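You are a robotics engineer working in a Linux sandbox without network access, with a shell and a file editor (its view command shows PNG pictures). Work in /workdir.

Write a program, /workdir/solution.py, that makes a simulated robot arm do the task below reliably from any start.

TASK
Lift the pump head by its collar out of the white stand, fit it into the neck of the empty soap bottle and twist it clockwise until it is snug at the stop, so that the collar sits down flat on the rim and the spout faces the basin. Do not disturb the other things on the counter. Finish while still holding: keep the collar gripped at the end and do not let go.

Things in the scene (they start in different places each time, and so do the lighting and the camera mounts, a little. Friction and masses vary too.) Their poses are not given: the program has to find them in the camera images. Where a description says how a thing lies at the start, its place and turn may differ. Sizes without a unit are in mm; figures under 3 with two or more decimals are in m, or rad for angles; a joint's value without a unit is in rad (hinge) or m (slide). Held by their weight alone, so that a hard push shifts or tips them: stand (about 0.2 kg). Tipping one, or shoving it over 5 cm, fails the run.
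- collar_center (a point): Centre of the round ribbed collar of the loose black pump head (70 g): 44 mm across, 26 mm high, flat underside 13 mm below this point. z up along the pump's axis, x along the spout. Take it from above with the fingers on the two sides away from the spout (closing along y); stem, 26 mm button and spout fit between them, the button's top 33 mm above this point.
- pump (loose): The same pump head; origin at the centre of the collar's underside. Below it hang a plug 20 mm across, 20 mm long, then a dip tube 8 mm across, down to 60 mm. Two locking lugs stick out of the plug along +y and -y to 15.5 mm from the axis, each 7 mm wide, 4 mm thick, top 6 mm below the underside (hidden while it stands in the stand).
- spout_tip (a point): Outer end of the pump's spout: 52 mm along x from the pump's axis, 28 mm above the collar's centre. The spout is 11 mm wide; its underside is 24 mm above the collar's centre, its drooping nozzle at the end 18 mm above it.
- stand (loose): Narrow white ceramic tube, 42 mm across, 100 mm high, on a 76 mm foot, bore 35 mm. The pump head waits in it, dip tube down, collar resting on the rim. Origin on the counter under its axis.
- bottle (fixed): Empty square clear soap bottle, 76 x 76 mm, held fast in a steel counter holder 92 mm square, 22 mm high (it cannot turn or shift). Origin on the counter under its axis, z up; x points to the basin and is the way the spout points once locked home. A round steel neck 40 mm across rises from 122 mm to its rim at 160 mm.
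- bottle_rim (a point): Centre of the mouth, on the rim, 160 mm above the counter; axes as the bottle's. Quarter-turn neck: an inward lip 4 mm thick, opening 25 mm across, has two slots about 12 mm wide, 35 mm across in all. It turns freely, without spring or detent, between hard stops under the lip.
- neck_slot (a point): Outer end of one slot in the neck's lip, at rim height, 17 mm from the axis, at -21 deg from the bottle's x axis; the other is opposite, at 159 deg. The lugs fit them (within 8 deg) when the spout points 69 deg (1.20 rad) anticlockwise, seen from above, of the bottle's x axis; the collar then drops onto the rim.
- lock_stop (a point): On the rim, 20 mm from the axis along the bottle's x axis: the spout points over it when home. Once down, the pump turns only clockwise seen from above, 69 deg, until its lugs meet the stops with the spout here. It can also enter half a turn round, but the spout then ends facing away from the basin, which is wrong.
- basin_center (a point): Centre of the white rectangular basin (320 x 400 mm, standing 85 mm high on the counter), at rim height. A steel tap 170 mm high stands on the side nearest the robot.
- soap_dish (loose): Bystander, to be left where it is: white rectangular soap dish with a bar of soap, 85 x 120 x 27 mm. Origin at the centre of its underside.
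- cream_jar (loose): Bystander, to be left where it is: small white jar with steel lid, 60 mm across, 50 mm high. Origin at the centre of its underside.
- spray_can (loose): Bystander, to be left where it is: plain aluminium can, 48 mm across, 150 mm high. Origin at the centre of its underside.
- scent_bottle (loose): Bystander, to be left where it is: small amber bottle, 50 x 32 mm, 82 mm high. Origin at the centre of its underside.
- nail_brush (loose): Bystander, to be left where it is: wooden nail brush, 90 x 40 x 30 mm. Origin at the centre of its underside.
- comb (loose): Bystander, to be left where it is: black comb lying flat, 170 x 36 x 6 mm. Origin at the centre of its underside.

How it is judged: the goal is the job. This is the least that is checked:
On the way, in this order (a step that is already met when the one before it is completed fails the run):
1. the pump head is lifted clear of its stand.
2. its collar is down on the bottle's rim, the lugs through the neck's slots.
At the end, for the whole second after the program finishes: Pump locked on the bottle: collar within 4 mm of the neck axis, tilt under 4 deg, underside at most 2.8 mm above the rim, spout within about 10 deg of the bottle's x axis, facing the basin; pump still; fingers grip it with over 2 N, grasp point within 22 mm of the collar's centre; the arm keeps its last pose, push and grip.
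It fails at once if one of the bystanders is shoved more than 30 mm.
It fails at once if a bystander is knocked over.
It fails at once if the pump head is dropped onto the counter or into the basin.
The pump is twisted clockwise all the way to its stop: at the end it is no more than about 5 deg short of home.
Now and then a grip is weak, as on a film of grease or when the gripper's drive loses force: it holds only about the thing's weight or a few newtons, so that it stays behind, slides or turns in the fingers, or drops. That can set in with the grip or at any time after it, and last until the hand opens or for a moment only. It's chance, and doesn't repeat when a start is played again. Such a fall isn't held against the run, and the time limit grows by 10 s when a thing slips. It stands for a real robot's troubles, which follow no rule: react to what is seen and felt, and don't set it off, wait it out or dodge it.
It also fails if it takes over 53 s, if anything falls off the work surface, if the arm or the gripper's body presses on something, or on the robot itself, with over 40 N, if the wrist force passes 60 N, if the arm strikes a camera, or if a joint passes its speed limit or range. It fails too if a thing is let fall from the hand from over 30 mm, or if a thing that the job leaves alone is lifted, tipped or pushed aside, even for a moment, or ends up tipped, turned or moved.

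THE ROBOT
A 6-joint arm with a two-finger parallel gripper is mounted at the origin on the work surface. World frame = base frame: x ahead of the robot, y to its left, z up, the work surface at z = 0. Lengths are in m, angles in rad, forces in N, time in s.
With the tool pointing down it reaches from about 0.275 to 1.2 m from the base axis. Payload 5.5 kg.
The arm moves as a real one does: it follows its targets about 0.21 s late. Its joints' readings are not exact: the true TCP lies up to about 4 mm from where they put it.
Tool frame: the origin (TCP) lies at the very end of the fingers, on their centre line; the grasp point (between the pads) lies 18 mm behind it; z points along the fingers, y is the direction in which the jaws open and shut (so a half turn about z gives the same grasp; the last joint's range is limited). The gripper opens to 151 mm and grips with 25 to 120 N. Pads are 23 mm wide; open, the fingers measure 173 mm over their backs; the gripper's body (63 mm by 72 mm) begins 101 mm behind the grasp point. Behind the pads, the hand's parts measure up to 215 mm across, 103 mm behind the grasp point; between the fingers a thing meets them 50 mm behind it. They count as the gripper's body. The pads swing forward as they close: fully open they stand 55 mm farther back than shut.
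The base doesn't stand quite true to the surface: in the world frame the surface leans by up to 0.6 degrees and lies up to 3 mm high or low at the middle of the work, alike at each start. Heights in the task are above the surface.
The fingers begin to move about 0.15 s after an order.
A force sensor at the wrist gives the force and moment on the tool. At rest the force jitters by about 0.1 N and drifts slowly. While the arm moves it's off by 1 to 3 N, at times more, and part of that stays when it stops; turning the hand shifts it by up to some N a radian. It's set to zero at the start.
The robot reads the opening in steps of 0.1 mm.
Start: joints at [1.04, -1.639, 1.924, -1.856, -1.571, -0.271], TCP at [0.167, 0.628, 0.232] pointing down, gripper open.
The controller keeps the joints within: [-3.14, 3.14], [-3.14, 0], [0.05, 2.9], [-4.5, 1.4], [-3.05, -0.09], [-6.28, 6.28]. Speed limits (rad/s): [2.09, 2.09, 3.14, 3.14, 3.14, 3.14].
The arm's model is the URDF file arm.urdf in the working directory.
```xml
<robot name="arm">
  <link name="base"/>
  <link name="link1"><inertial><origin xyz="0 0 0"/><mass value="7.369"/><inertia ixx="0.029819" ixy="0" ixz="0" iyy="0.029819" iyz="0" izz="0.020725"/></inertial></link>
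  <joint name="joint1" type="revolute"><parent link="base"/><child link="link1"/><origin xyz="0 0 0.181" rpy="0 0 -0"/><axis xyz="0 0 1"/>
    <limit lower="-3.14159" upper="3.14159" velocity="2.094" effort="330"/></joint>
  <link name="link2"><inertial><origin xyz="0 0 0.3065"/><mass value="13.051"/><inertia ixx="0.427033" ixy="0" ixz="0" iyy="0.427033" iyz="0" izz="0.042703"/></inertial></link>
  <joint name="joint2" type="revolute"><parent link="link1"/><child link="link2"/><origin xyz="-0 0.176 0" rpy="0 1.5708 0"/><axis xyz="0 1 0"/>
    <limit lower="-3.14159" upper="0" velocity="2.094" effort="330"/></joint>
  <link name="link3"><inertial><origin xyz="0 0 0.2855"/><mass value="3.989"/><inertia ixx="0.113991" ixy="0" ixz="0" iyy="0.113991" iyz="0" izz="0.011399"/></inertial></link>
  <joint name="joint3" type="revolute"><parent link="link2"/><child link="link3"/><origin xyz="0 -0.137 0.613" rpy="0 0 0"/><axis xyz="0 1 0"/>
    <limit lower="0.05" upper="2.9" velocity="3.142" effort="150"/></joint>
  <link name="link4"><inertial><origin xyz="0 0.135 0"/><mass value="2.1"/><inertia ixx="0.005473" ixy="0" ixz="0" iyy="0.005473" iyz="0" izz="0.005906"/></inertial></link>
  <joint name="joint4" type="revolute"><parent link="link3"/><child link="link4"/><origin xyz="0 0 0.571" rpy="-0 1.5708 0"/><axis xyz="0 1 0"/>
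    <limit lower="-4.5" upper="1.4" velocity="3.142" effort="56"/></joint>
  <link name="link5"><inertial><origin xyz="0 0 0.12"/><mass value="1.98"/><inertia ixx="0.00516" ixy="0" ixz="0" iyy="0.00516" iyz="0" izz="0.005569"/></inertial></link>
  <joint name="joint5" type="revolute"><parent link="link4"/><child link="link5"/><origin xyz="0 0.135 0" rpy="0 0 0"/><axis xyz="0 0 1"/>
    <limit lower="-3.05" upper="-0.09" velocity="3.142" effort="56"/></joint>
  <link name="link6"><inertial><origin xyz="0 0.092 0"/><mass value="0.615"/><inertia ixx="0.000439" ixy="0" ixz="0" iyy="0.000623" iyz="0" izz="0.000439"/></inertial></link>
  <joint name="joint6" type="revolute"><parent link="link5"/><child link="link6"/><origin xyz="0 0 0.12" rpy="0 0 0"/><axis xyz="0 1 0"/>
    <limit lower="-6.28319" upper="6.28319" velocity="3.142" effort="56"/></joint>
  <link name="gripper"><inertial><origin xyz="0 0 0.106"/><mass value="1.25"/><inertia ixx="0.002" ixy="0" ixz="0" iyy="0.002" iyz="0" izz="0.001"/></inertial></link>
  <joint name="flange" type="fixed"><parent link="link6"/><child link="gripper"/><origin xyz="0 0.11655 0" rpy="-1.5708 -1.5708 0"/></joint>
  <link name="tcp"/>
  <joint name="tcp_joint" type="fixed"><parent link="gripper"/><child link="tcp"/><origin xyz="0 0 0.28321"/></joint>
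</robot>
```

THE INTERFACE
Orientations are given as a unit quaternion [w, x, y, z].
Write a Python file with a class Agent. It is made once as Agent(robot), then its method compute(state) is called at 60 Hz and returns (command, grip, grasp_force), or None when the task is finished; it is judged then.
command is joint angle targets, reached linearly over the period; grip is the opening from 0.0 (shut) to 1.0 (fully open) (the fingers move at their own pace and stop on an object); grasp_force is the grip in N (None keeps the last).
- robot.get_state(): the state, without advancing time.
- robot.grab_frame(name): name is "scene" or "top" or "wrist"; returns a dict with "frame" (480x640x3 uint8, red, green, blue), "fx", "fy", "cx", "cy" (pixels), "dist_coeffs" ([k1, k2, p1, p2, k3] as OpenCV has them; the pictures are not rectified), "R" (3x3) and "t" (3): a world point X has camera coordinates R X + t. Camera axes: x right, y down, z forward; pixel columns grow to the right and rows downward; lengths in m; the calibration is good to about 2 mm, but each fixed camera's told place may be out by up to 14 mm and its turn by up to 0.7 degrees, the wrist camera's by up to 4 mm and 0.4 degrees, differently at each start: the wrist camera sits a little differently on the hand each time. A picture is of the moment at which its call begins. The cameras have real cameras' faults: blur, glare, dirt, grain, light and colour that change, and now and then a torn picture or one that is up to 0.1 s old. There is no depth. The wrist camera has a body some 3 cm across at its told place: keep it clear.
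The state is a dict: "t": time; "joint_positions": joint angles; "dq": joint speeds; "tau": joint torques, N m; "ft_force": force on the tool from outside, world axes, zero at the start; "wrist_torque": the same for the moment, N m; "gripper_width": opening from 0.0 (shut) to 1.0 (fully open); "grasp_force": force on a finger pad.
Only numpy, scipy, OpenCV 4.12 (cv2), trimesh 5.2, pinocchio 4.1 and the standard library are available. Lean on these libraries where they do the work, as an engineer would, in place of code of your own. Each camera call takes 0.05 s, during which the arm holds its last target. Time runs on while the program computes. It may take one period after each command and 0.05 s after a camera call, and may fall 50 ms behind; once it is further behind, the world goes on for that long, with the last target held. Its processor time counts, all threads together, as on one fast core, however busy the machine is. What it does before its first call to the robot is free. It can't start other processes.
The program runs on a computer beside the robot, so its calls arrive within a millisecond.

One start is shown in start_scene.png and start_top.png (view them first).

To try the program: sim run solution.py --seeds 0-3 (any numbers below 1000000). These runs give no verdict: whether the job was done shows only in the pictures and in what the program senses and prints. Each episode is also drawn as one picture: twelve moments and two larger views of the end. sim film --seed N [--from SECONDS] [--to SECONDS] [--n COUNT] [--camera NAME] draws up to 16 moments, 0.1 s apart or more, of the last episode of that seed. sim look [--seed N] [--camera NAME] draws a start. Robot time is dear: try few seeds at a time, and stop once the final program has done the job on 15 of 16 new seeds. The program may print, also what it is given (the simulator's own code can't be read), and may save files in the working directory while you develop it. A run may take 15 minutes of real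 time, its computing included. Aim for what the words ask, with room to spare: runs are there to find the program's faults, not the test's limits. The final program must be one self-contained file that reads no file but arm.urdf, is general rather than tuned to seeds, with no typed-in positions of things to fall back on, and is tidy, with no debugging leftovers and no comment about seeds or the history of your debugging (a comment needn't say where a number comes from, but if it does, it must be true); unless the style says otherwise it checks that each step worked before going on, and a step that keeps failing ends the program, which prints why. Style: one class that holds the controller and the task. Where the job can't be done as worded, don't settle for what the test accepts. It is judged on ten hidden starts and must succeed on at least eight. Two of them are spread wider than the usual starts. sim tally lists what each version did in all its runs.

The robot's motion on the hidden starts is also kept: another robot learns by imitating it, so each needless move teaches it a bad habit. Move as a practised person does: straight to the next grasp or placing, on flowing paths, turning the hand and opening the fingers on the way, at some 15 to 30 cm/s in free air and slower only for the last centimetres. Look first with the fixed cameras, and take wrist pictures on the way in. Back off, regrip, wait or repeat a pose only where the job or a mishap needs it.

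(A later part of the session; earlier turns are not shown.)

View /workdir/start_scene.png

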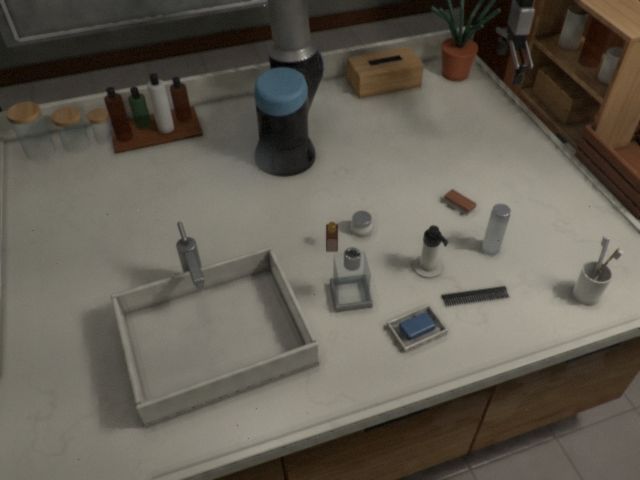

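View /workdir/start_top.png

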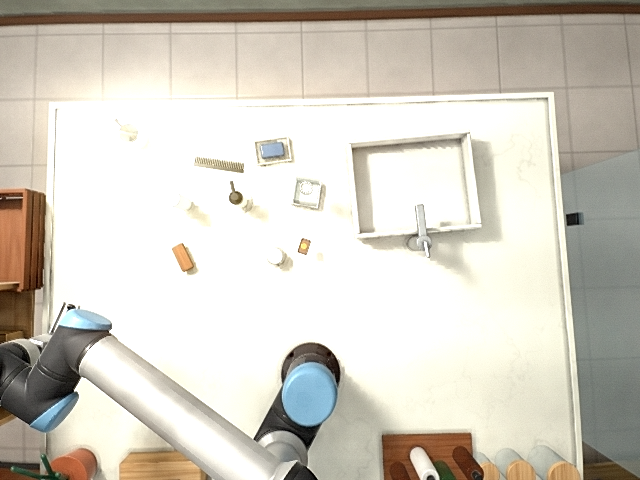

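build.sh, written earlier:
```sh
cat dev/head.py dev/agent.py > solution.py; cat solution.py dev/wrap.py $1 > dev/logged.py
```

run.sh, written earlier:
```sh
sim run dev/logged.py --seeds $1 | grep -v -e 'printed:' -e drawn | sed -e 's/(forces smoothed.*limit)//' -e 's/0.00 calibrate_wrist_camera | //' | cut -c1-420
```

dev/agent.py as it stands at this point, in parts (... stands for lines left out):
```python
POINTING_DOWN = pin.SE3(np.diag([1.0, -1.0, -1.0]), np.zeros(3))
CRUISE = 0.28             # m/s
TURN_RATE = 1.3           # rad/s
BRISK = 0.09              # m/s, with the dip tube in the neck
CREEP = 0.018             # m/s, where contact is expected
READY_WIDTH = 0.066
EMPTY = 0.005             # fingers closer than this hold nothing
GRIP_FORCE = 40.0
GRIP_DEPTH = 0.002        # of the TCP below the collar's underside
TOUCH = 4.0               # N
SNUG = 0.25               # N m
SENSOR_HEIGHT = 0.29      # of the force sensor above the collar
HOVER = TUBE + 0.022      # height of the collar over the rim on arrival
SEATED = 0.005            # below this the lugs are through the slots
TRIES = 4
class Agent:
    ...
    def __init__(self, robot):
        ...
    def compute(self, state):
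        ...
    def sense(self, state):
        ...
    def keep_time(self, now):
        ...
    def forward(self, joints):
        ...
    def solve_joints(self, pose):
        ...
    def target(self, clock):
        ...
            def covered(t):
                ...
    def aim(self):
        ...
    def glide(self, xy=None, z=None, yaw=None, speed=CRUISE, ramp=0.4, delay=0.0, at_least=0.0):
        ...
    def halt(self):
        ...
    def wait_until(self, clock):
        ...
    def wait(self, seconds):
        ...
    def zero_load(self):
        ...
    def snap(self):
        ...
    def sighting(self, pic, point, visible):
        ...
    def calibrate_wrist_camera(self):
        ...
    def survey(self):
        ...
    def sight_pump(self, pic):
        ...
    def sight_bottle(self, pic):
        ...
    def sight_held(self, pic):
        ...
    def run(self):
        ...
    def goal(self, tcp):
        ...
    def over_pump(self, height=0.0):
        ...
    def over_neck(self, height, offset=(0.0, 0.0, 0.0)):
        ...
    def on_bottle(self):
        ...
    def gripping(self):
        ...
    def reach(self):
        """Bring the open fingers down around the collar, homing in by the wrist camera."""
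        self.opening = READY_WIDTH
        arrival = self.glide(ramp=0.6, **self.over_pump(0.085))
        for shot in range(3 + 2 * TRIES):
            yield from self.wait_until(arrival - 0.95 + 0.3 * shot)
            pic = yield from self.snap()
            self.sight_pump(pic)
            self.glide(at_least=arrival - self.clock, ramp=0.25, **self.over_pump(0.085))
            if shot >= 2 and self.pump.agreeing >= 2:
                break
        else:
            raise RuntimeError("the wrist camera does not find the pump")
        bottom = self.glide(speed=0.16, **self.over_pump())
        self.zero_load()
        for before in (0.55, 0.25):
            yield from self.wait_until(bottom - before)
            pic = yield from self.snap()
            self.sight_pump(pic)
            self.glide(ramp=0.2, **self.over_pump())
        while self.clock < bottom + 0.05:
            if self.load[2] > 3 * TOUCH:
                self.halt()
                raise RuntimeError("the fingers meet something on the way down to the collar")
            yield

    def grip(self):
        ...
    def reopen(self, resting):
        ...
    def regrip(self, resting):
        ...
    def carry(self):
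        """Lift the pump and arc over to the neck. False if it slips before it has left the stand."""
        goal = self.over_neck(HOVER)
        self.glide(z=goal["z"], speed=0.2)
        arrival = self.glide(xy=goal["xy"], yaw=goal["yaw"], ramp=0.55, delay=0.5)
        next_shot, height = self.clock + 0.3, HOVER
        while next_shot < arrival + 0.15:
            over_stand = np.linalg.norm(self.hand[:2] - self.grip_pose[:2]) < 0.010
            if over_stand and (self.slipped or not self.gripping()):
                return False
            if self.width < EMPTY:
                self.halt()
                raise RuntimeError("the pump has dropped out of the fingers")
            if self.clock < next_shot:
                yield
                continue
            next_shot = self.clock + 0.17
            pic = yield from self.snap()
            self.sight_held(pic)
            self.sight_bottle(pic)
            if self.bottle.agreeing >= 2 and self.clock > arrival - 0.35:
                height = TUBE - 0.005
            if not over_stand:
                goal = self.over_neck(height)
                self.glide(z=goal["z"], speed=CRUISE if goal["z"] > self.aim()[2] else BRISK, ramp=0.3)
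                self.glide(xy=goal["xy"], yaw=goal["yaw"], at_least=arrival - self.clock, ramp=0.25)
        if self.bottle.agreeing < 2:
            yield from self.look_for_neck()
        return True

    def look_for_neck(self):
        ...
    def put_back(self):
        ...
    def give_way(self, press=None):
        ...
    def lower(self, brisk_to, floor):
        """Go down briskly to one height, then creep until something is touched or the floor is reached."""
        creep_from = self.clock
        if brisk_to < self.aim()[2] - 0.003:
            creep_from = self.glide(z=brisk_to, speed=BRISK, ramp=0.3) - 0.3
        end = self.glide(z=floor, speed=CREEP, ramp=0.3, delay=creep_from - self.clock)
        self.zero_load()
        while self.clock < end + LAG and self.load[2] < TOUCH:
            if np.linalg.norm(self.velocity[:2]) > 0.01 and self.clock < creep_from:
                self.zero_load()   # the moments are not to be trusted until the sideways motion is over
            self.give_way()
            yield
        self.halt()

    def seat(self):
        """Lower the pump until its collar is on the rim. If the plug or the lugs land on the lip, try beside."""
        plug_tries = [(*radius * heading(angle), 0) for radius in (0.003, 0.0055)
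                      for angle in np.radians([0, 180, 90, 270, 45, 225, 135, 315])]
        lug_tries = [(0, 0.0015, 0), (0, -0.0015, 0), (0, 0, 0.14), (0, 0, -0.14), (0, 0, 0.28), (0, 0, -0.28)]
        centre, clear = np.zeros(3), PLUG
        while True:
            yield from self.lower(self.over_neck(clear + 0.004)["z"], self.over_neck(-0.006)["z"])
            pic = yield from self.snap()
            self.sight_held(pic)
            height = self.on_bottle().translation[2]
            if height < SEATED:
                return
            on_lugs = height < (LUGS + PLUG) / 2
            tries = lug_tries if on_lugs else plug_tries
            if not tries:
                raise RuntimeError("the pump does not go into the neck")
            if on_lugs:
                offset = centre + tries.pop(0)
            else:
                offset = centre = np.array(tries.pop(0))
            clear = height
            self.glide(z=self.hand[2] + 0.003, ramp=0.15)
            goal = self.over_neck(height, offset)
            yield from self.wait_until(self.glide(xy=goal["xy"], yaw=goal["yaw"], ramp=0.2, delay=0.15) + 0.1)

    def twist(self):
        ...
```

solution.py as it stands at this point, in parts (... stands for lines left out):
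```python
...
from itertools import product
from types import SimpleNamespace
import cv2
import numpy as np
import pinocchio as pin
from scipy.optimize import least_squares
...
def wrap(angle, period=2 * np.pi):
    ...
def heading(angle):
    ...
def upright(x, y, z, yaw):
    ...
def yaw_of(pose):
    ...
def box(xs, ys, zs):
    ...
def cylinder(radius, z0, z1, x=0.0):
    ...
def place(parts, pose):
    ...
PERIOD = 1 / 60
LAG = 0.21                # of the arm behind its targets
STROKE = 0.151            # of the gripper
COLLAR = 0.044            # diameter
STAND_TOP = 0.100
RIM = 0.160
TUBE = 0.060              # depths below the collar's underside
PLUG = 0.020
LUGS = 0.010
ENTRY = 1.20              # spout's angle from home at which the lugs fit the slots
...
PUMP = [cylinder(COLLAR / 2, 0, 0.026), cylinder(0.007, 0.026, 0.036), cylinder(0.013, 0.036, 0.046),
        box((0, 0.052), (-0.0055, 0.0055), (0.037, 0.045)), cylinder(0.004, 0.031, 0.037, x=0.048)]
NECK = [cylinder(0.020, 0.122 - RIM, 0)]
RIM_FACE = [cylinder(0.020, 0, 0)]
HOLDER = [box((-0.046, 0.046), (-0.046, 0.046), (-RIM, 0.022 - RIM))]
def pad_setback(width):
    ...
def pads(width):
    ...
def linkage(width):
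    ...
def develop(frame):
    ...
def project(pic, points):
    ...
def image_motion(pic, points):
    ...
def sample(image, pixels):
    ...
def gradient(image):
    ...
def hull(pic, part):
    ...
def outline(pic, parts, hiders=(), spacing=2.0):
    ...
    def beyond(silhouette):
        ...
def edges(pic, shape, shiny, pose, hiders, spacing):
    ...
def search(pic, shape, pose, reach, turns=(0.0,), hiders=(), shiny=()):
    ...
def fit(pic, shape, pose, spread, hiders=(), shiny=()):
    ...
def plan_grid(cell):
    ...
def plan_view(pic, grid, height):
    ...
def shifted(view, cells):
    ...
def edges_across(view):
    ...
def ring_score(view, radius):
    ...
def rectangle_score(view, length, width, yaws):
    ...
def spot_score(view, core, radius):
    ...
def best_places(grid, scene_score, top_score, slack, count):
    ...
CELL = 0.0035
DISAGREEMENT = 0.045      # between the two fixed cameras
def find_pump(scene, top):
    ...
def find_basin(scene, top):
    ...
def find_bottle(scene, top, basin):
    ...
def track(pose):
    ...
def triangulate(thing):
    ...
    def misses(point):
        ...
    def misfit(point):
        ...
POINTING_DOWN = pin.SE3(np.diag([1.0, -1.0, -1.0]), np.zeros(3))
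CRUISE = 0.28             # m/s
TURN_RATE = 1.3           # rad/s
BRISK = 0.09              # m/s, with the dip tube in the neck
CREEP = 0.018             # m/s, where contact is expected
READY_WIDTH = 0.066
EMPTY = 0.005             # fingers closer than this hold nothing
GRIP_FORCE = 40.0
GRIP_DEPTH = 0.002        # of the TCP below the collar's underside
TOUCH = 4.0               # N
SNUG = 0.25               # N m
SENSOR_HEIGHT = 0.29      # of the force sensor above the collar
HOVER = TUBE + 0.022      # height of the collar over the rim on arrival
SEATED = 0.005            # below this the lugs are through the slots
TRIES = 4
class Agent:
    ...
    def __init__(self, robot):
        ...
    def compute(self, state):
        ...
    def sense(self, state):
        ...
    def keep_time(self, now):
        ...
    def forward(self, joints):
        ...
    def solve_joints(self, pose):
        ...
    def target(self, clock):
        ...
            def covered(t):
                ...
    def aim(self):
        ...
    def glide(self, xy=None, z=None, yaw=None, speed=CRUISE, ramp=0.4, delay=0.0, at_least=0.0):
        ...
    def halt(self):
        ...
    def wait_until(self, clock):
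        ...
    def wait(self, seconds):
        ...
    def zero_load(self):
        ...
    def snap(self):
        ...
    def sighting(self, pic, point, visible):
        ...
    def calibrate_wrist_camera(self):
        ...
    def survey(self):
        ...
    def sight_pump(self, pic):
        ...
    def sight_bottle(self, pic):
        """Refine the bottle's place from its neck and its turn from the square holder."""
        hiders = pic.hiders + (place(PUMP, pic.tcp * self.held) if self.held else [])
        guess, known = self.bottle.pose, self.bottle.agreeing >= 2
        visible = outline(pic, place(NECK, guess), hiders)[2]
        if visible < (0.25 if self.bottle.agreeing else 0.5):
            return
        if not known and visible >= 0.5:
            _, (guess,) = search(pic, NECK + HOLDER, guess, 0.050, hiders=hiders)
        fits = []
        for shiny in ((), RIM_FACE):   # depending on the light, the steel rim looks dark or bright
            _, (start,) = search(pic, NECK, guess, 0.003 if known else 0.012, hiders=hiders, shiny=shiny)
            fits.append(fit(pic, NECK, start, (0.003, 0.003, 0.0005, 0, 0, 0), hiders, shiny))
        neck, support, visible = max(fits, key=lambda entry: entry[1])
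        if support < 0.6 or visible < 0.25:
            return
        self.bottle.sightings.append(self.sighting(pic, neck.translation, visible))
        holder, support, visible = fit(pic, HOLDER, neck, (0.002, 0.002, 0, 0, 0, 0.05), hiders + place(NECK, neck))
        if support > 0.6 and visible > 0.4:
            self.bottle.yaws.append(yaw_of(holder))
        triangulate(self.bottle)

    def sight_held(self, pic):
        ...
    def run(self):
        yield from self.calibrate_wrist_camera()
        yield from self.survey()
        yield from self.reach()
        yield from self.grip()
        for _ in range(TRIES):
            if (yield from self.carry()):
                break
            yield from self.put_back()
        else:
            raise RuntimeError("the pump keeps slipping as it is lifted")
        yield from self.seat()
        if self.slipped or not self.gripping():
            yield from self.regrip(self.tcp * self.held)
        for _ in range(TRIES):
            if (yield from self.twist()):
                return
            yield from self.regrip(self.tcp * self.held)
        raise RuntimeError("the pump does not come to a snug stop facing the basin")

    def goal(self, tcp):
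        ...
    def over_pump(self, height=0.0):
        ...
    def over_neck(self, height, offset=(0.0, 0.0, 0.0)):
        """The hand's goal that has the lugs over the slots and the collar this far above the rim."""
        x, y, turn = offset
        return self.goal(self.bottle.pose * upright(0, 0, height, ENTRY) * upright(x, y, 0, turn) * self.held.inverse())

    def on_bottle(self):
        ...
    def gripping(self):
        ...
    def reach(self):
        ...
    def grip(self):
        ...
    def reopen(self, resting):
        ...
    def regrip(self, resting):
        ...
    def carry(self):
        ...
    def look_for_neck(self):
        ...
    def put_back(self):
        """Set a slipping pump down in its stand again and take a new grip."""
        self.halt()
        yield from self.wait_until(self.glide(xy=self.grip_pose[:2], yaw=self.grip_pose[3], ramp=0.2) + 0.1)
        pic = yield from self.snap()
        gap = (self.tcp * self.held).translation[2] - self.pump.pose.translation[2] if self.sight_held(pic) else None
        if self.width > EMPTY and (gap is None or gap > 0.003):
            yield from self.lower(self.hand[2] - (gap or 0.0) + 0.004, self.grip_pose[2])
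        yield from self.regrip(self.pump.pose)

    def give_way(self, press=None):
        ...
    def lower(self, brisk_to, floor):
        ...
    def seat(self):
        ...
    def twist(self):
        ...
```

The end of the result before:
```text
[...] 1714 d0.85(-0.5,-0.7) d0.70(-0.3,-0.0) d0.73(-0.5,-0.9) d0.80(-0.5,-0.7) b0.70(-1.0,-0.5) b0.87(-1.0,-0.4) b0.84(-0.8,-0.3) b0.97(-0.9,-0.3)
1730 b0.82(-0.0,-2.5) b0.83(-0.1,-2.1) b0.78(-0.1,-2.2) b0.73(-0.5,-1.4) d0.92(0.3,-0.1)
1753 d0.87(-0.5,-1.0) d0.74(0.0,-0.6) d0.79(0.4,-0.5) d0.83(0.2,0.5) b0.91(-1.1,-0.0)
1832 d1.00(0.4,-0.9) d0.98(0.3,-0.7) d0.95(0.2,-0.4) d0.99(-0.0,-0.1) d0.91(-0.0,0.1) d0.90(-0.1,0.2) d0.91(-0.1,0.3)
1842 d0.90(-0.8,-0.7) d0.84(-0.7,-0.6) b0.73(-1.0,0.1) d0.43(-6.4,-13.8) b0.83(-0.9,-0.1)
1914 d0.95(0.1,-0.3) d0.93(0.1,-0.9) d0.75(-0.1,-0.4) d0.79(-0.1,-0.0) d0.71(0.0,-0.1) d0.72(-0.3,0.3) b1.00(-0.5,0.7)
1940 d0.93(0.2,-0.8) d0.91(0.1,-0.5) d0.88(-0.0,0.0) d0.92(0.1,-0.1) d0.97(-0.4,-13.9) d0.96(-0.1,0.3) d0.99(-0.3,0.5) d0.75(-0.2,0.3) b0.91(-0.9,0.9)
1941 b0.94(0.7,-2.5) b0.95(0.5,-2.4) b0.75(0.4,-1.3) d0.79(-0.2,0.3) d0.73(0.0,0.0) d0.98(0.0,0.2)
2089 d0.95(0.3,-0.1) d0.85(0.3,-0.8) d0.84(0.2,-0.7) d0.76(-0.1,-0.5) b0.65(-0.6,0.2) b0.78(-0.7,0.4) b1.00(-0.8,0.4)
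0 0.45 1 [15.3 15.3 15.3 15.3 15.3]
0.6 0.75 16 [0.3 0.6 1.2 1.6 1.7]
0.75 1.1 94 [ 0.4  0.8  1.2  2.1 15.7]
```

```bash
cd /workdir; python3 - <<'E'
s=open('dev/agent.py').read()
def rep(a,b):
    global s
    assert s.count(a)==1,a
    s=s.replace(a,b)
rep('''        neck, support, visible = max(fits, key=lambda entry: entry[1])
''','''        dark, bright = fits
        neck, support, visible = bright if bright[1] > dark[1] + 0.08 else dark
''')
rep('''            if (yield from self.twist()):
                return
''','''            if (yield from self.twist()):
                pose = self.on_bottle()
                print(f"Locked with {self.load[5]:.2f} N m: spout {np.degrees(yaw_of(pose)):+.1f} deg from home, "
                      f"collar {1000 * pose.translation[2]:+.1f} mm from the rim, grip {self.pad_force:.0f} N")
                return
''')
rep('''        return self.goal(self.bottle.pose * upright(0, 0, height, ENTRY) * upright(x, y, 0, turn) * self.held.inverse())
''','''        pump = self.bottle.pose * upright(0, 0, height, ENTRY) * upright(x, y, 0, turn)
        return self.goal(pump * self.held.inverse())
''')
rep('''        gap = (self.tcp * self.held).translation[2] - self.pump.pose.translation[2] if self.sight_held(pic) else None
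        if self.width > EMPTY and (gap is None or gap > 0.003):
            yield from self.lower(self.hand[2] - (gap or 0.0) + 0.004, self.grip_pose[2])
''','''        seen = self.sight_held(pic)
        gap = (self.tcp * self.held).translation[2] - self.pump.pose.translation[2] if seen else 0.0
        if self.width > EMPTY and (gap > 0.003 or not seen):
            yield from self.lower(self.hand[2] - gap + 0.004, self.grip_pose[2])
''')
open('dev/agent.py','w').write(s)
E
sh dev/build.sh; awk 'length>120' solution.py; sim run solution.py --seeds 300-307 | grep -v -e printed: | sed 's/(forces smoothed.*limit)//'
```

```text
seed 300: ran (12.63 s, 0.72 s of it while the program computed)
  peaks : {'wrist_N': 16.28, 'joint_speed': 0.34}
    Locked with 0.23 N m: spout -1.9 deg from home, collar +0.1 mm from the rim, grip 41 N
seed 301: ran (12.4 s, 0.8 s of it while the program computed)
  peaks : {'wrist_N': 16.4, 'joint_speed': 0.34}
    Locked with 0.23 N m: spout -2.1 deg from home, collar -0.2 mm from the rim, grip 41 N
seed 302: ran (13.02 s, 0.67 s of it while the program computed)
  peaks : {'wrist_N': 16.54, 'joint_speed': 0.34}
    Locked with 0.24 N m: spout -2.1 deg from home, collar -1.1 mm from the rim, grip 41 N
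seed 303: ran (12.9 s, 0.68 s of it while the program computed)
  peaks : {'wrist_N': 17.33, 'joint_speed': 0.34}
    Locked with 0.22 N m: spout -1.9 deg from home, collar -0.2 mm from the rim, grip 41 N
seed 304: ran (11.98 s, 0.6 s of it while the program computed)
  peaks : {'wrist_N': 16.54, 'joint_speed': 0.34}
    Locked with 0.25 N m: spout -2.4 deg from home, collar +0.1 mm from the rim, grip 41 N
seed 305: ran (13.87 s, 0.64 s of it while the program computed)
  peaks : {'wrist_N': 10.88, 'joint_speed': 0.46}
    Locked with 0.22 N m: spout -2.2 deg from home, collar -0.4 mm from the rim, grip 41 N
seed 306: ran (12.42 s, 0.67 s of it while the program computed)
  peaks : {'wrist_N': 15.89, 'joint_speed': 0.34}
    Locked with 0.24 N m: spout -2.4 deg from home, collar +0.6 mm from the rim, grip 41 N
seed 307: ran (15.76 s, 0.64 s of it while the program computed)
  peaks : {'wrist_N': 28.33, 'joint_speed': 0.36}
    Locked with 0.22 N m: spout -1.9 deg from home, collar +0.0 mm from the rim, grip 41 N
seed 300 drawn, picture: /workdir/pics/film_119_300.png
seed 301 drawn, picture: /workdir/pics/film_119_301.png
seed 302 drawn, picture: /workdir/pics/film_119_302.png
seed 303 drawn, picture: /workdir/pics/film_119_303.png
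seed 304 drawn, picture: /workdir/pics/film_119_304.png
seed 305 drawn, picture: /workdir/pics/film_119_305.png
seed 306 drawn, picture: /workdir/pics/film_119_306.png
seed 307 drawn, picture: /workdir/pics/film_119_307.png
8 run
```

```bash
cd /workdir; sim film --seed 307 --from 4 --to 14 --n 16 --camera wrist; sim film --seed 305 --from 4 --to 13 --n 16 --camera wrist; sim tally | tail -4
```

```text
picture: /workdir/pics/part_0_307.png
picture: /workdir/pics/part_1_305.png
version 7, dev/logged.py: 7 runs, on seeds 4-6,8-11; peak wrist force 26 N, highest fall 0 mm, largest shift of a thing to be left alone 0 mm
version 8, dev/logged.py: 4 runs, on seeds 4-5,8,11; peak wrist force 16 N, highest fall 26 mm, largest shift of a thing to be left alone 0 mm
version 9, dev/logged.py: 8 runs, on seeds 100-107; peak wrist force 21 N, highest fall 0 mm, largest shift of a thing to be left alone 0 mm
version 10, solution.py as it stands: 8 runs, on seeds 300-307; peak wrist force 28 N, highest fall 0 mm, largest shift of a thing to be left alone 0 mm
```

View /workdir/pics/part_0_307.png

View /workdir/pics/part_1_305.png

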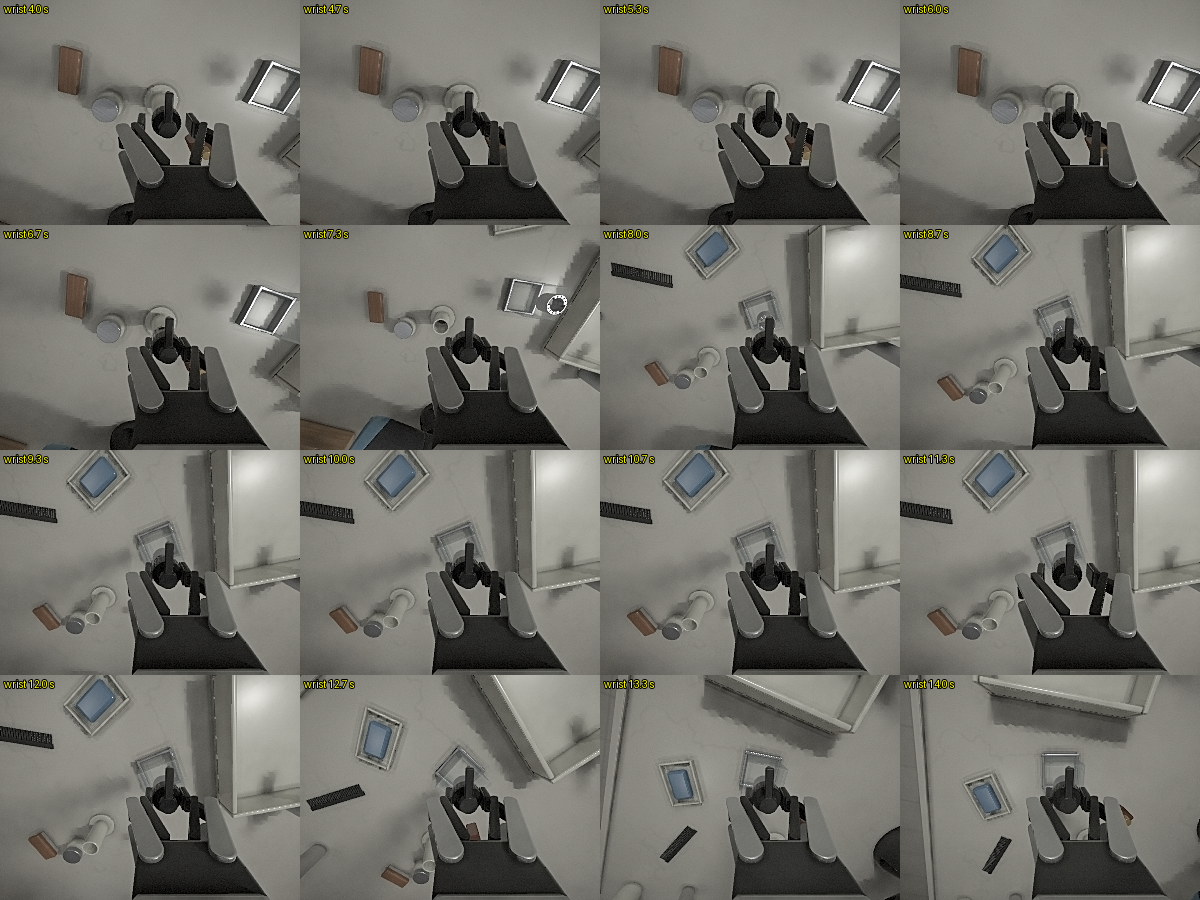

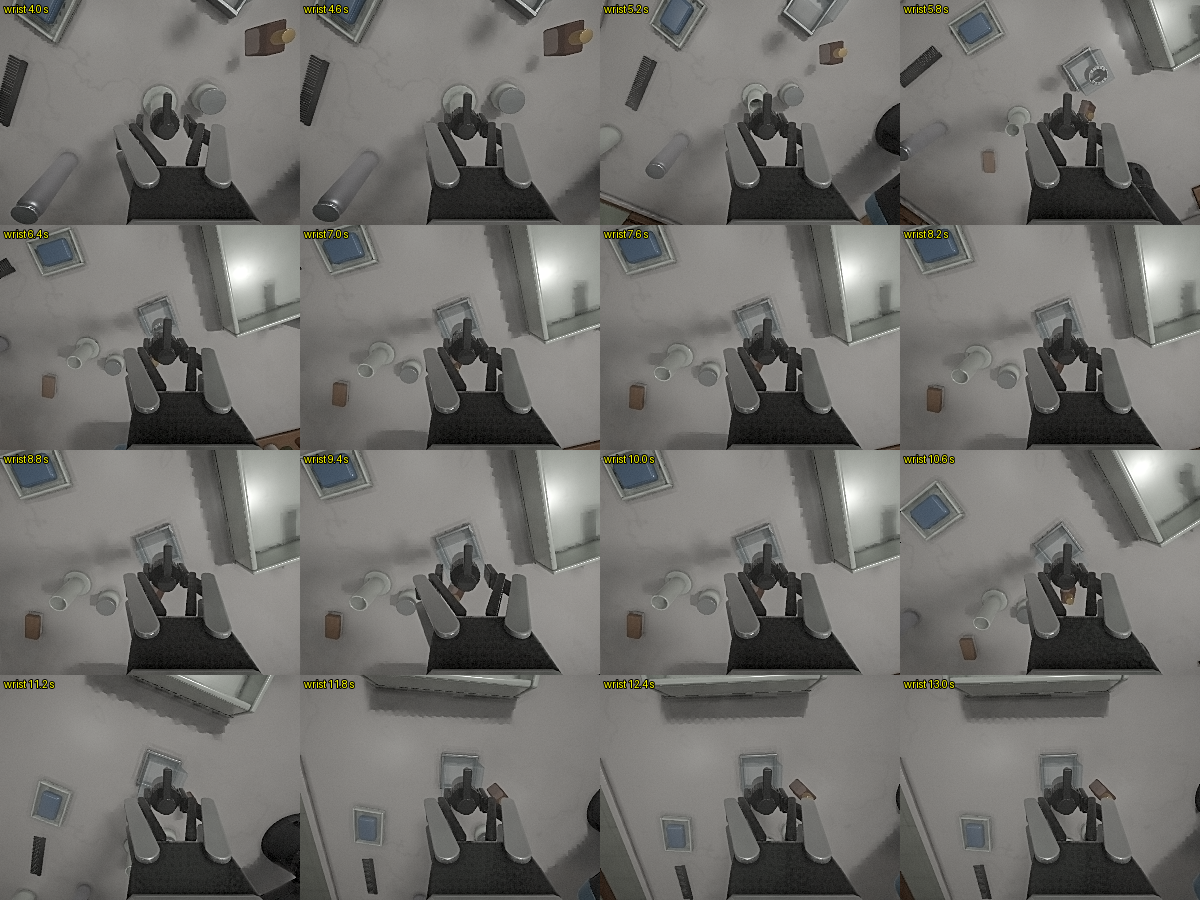

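```bash
cd /workdir; sh dev/run.sh 305,307
```

```text
seed 305: ran (13.59 s, 1.18 s of it while the program computed)
  peaks : {'wrist_N': 14.33, 'joint_speed': 0.46}
    Locked with 0.22 N m: spout -2.0 deg from home, collar -2.0 mm from the rim, grip 41 N
    data/r_2088_2937_24317.pkl 0.02 reach | 4.38 grip | 4.79 carry | 6.76 seat/lower | 8.47 seat | 8.49 regrip/reopen | 9.29 regrip/grip | 9.71 twist | 12.24 
    end: pump-bottle [-0.1  0.8 -2. ] -2.0 deg held [-0.2  0.2 -1.5] -0.2 bottle [483.2 -61.2 160.6] n 5/5 F [0.3 1.1 3.1] Mz 0.21 w 42.3 gf 41
seed 307: ran (12.17 s, 0.62 s of it while the program computed)
  peaks : {'wrist_N': 18.04, 'joint_speed': 0.36}
    Locked with 0.21 N m: spout -2.1 deg from home, collar +0.2 mm from the rim, grip 41 N
    data/r_1494_3224_24312.pkl 0.02 reach | 3.83 grip | 4.24 carry | 6.21 seat/lower | 8.26 seat | 8.28 twist | 10.82 
    end: pump-bottle [0.3 0.3 0.2] -2.1 deg held [-0.1  0.1 -1.3] -0.2 bottle [547.3 -39.3 162. ] n 7/7 F [-0.4  0.3  3.2] Mz 0.20 w 42.2 gf 41
2 run
```

```bash
cd /workdir; python3 dev/show.py data/r_2088_2937*.pkl p 5 | cut -c1-90; python3 dev/show.py data/r_2088_2937*.pkl t 7.9 8.7 4
```

View /workdir/pics/z.png

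```text
0 0.02 
3 2.79 | PUMP [ 461.7  189.2   99.9] -59.0 g0.74 v0.69 
4 3.09 | PUMP [ 461.6  189.8  100. ] -58.0 g0.87 v0.95 
5 3.39 | PUMP [ 461.1  191.3  100. ] -58.0 g0.93 v1.00 
6 3.79 | PUMP [ 461.1  191.6  100.4] -57.9 g0.96 v1.00 
7 4.09 | PUMP [ 461.1  191.4  100.9] -57.8 g0.90 v1.00 
8 4.79 | PUMP [ 461.6  191.5  101. ] -57.8 g0.92 v0.62 tool [-0.3  0.  -1.3] -0.1
9 5.11 | PUMP [ 460.9  191.6  103.3] -57.9 g0.95 v0.62 tool [-0.3 -0.  -0.8] -0.0
10 5.29 | PUMP [ 460.9  191.6  121.7] -57.8 g0.88 v0.62 tool [-0.3  0.  -0.9] -0.1
11 5.47 | PUMP [ 461.4  191.3  153.9] -57.7 g0.93 v0.62 tool [-0.3  0.1 -1.1] -0.1
12 5.66 | PUMP [ 461.9  186.   189.6] -56.9 g0.92 v0.62 tool [-0.3  0.1 -1.1] -0.1
13 5.84 | PUMP [ 463.7  163.4  221.4] -53.0 g0.89 v0.62 tool [-0.3  0.  -0.9] -0.2
14 6.03 | PUMP [ 466.4  121.9  237.1] -46.4 g0.91 v0.62 tool [-0.3  0.  -0.8] -0.1| NECK [
15 6.21 | PUMP [ 469.3   72.7  240.7] -38.3 g0.93 v0.62 tool [-0.3  0.1 -0.8] -0.2| NECK [
16 6.39 | PUMP [ 473.4   20.9  241.3] -30.3 g0.91 v0.62 tool [-0.5  0.  -0.7] -0.1| NECK [
17 6.58 | PUMP [478.5 -25.3 241.4] -23.9 g0.96 v0.62 tool [-0.3  0.1 -0.9] -0.2| NECK [482
18 6.76 | PUMP [482.  -52.2 237.3] -21.0 g0.87 v0.64 tool [-0.4  0.1 -1.1] -0.1| NECK [482
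19 8.49 | PUMP [483.3 -61.3 158.5] -19.9 g0.73 v0.65 tool [-0.3  0.   6.7] -0.3| PUMP [483
20 8.86 | PUMP [482.7 -61.  158.6] -20.4 g0.81 v1.00 
21 9.71 | PUMP [482.8 -61.3 158.5] -20.2 g0.92 v0.62 tool [-0.2  0.2 -1.5] -0.2
22 10.24 | PUMP [482.7 -61.3 158.4] -31.1 g0.94 v0.62 tool [-0.2  0.2 -1.3] -0.2
23 10.76 | PUMP [482.8 -61.4 158.3] -59.7 g0.94 v0.62 tool [-0.1  0.3 -1.2] -0.3
24 12.24 | PUMP [483.  -60.5 158.4] -90.5 g0.92 v0.62 tool [-0.1  0.2 -1.2] -0.4
7.91 seat/lower [483.4 -61.3 175.5 -20.1] [ 0.  -0.  -3.9 -0. ] F [ 0.1  0.4 -0.2] M [-0.2 -0.3 -1.1] w41.8 g45 v18
7.97 seat/lower [483.4 -61.3 174.3 -20.1] [ 0.  -0.  -3.9  0. ] F [-0.   0.6 -0.7] M [-0.   0.7 -1.3] w41.8 g45 v19
8.04 seat/lower [483.4 -61.3 173.1 -20.1] [ 0.  -0.  -3.9  0. ] F [ 0.  -0.  -0.6] M [ 0.7 -0.3 -1.7] w41.8 g45 v18
8.11 seat/lower [483.4 -61.3 171.9 -20.1] [ 0.  -0.  -3.9 -0. ] F [ 0.2  0.3 -0.8] M [ 0.1  0.2 -1.3] w41.8 g45 v18
8.18 seat/lower [483.4 -61.3 170.6 -20.1] [ 0.  -0.  -3.9  0. ] F [-0.2  0.2 -0.5] M [ 0.   0.2 -1.9] w41.8 g45 v18
8.24 seat/lower [483.4 -61.3 169.4 -20.1] [ 0.  -0.  -3.9  0. ] F [-0.1 -0.4 -0.6] M [ 0.  -0.2 -0.3] w41.8 g45 v18
8.31 seat/lower [483.4 -61.3 168.2 -20.1] [ 0.  -0.  -3.9  0. ] F [ 0.1  0.  -0. ] M [-0.2 -0.1 -1.8] w41.8 g45 v18
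8.38 seat/lower [483.4 -61.3 167.1 -20.1] [ 0.  -0.  -3.9  0. ] F [ 0.2  0.3 -0.5] M [ 0.  -0.5 -0.5] w41.8 g45 v18
8.44 seat/lower [483.4 -61.3 165.8 -20.1] [ 0.  -0.  -3.9  0. ] F [ 0.   0.2 -0.3] M [-0.5 -0.   0.3] w41.8 g45 v18
8.56 rip/reopen [484.1 -61.7 165.  -20.1] [-0.6  0.4  0.3 -0. ] F [-2.5  1.4 15. ] M [ 47.2  85.5   1.3] w41.8 g47 v4
8.62 rip/reopen [484.2 -61.7 165.2 -20.1] [-0.7  0.4  0.1 -0. ] F [ 1.5 -0.4  6.3] M [-23.3 -71.2  -1. ] w41.8 g46 v3
8.69 rip/reopen [484.1 -61.6 165.4 -20.1] [-0.6  0.3 -0.   0. ] F [ 1.2 -0.3  4.2] M [-22.4 -55.6  -1. ] w41.8 g46 v4
```

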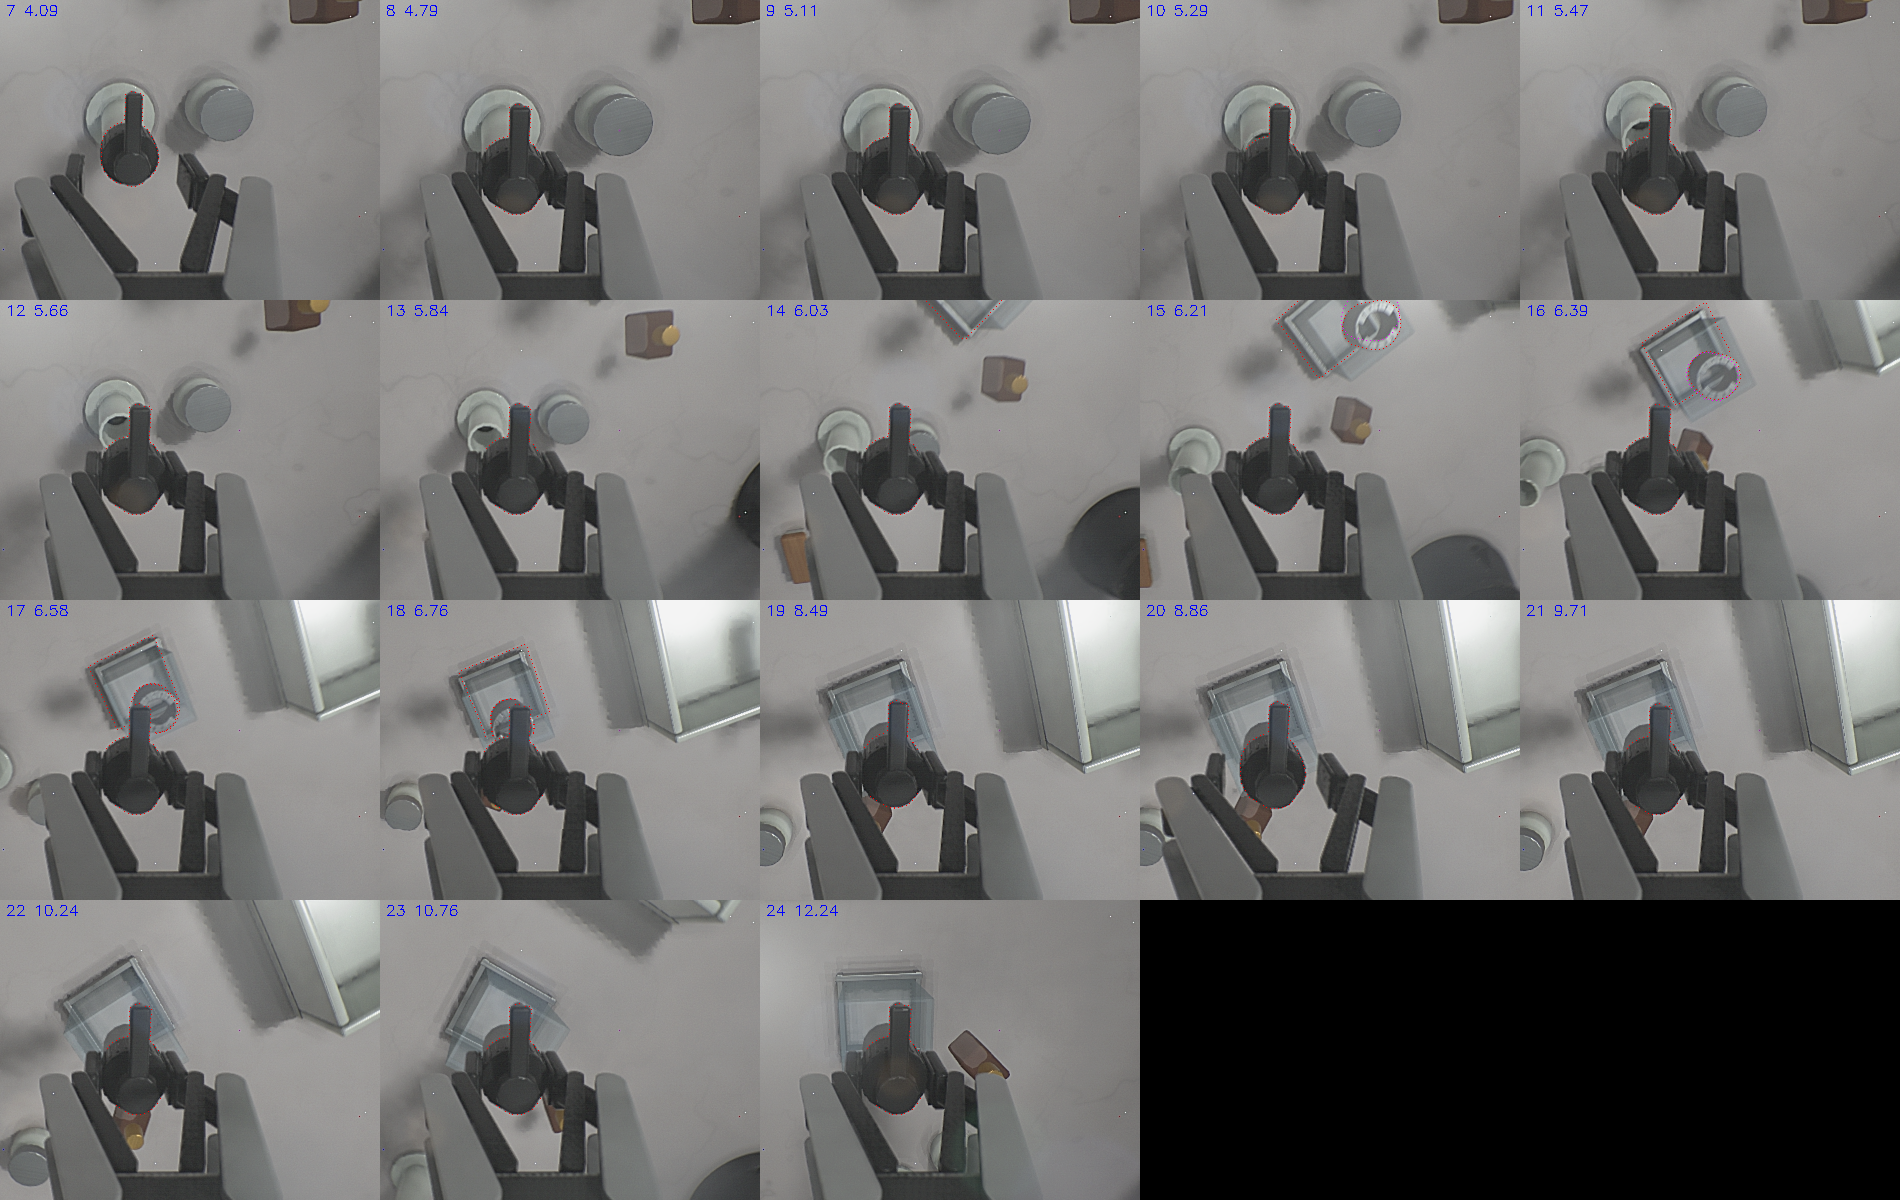

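```bash
cd /workdir; python3 - <<'E'
s=open('dev/agent.py').read()
def rep(a,b):
    global s
    assert s.count(a)==1,a
    s=s.replace(a,b)
rep('''                self.halt()
                raise RuntimeError("the pump has dropped out of the fingers")
''','''                self.halt()
                if np.linalg.norm(self.on_bottle().translation[:2]) < 0.015:
                    return True   # it may have fallen into the neck, where seating looks for it
                raise RuntimeError("the pump has dropped out of the fingers")
''')
rep('''        """Go down briskly to one height, then creep until something is touched or the floor is reached."""
        creep_from = self.clock
''','''        """Go down briskly to one height, then creep until something is touched or the floor is reached.

        False if the pump escapes from the fingers on the way."""
        creep_from, narrowest = self.clock, max(self.width - 0.005, EMPTY)
''')
rep('''self.load[2] < TOUCH:
''','''self.load[2] < TOUCH and self.width > narrowest:
''')
rep('''            yield
        self.halt()

''','''            yield
        self.halt()
        return self.width > narrowest

''')
rep('''            yield from self.lower(self.over_neck(clear + 0.004)["z"], self.over_neck(-0.006)["z"])
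''','''            if not (yield from self.lower(self.over_neck(clear + 0.004)["z"], self.over_neck(-0.006)["z"])):
                yield from self.regrip(self.bottle.pose * upright(0, 0, 0, ENTRY))
''')
open('dev/agent.py','w').write(s)
E
cat > dev/fault2.py <<'E'

_L=Agent
class Agent(_L):
    def __init__(s,r): super().__init__(r);s.mode=None;s.t1=None
    def compute(s,st):
        if s.mode is None and s.pump:
            key=int(abs([f for f in _LOG['frames'] if f[0]=='scene'][0][2]['t'][0])*1e4)
            s.mode=FAULTS.get(key);print('mode',s.mode)
        ph=s.last or ''
        if s.mode and s.t1 is None:
            m=s.mode[0]
            if (m=='lift' and ph=='carry' and s.hand[2]>.11) or (m=='seat' and ph=='seat/lower') or (m=='mid' and ph=='carry' and s.hand[2]>.232): s.t1=st['t']
        o=super().compute(st)
        if o is not None and s.t1 is not None and st['t']<s.t1+s.mode[1]: o=(o[0],0.046/STROKE,o[2])
        return o
FAULTS={1495:('lift',.2),1940:('seat',.2),2089:('mid',.07),1420:('seat',.09)}
E
sh dev/build.sh dev/fault2.py; sh dev/run.sh 8-11
```

```text
seed 8: ran (15.15 s, 0.87 s of it while the program computed)
  peaks : {'wrist_N': 36.24, 'joint_speed': 0.34}
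    mode ('lift', 0.2)
    Locked with 0.22 N m: spout -1.7 deg from home, collar +0.5 mm from the rim, grip 41 N
    data/r_1495_3064_24414.pkl 0.02 reach | 4.12 grip | 4.53 carry | 5.12 put_back | 5.53 put_back/regrip/reopen | 6.68 put_back/regrip/grip | 7.10 carry | 9.25 seat/lower | 11.27 seat | 11.28 twist | 13.80 
    end: pump-bottle [0.2 0.5 0.5] -1.7 deg held [ 0.   0.2 -1.3] -0.5 bottle [583.9  -9.1 161.9] n 7/7 F [0.9 3.  3.3] Mz 0.21 w 42.2 gf 41
seed 9: ran (12.35 s, 0.78 s of it while the program computed)
  peaks : {'wrist_N': 11.68, 'joint_speed': 0.34}
    mode ('seat', 0.2)
    Locked with 0.23 N m: spout -1.8 deg from home, collar +0.1 mm from the rim, grip 41 N
    data/r_1940_2989_24405.pkl 0.02 reach | 3.95 grip | 4.37 carry | 6.33 seat/lower | 6.83 seat/regrip/reopen | 8.00 seat/regrip/grip | 8.42 seat | 8.48 twist | 11.00 
    end: pump-bottle [1.  0.3 0.1] -1.8 deg held [-0.3  0.1 -1.3] -0.3 bottle [553.5  10.7 161.3] n 9/9 F [-0.7  1.   3. ] Mz 0.23 w 42.2 gf 41
seed 10: ran (7.09 s, 0.79 s of it while the program computed)
  peaks : {'wrist_N': 10.0, 'joint_speed': 0.24}
    mode ('mid', 0.07)
    Giving up: the pump has dropped out of the fingers
    data/r_2089_3352_24390.pkl 0.02 reach | 3.62 grip | 4.04 carry | 5.79 
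    end: pump-bottle [-87.9 156.2  66.2] 89.3 deg held [-0.4 -0.1 17.1] 0.1 bottle [710.2  19.8 160. ] n 2/2 F [ 0.4 -0.4 -0.9] Mz -0.01 w 0.7 gf 0
seed 11: ran (12.62 s, 0.65 s of it while the program computed)
  peaks : {'wrist_N': 8.97, 'joint_speed': 0.34}
    mode ('seat', 0.09)
    Locked with 0.24 N m: spout -1.9 deg from home, collar +0.1 mm from the rim, grip 41 N
    data/r_1420_3001_24406.pkl 0.02 reach | 4.15 grip | 4.57 carry | 6.53 seat/lower | 6.92 seat/regrip/reopen | 8.20 seat/regrip/grip | 8.62 seat | 8.68 twist | 11.27 
    end: pump-bottle [1.5 1.3 0.1] -1.9 deg held [-0.2  0.2 -1.3] -0.2 bottle [453.3  92.  160.8] n 7/7 F [0.6 0.9 3.6] Mz 0.24 w 42.3 gf 41
4 run
```

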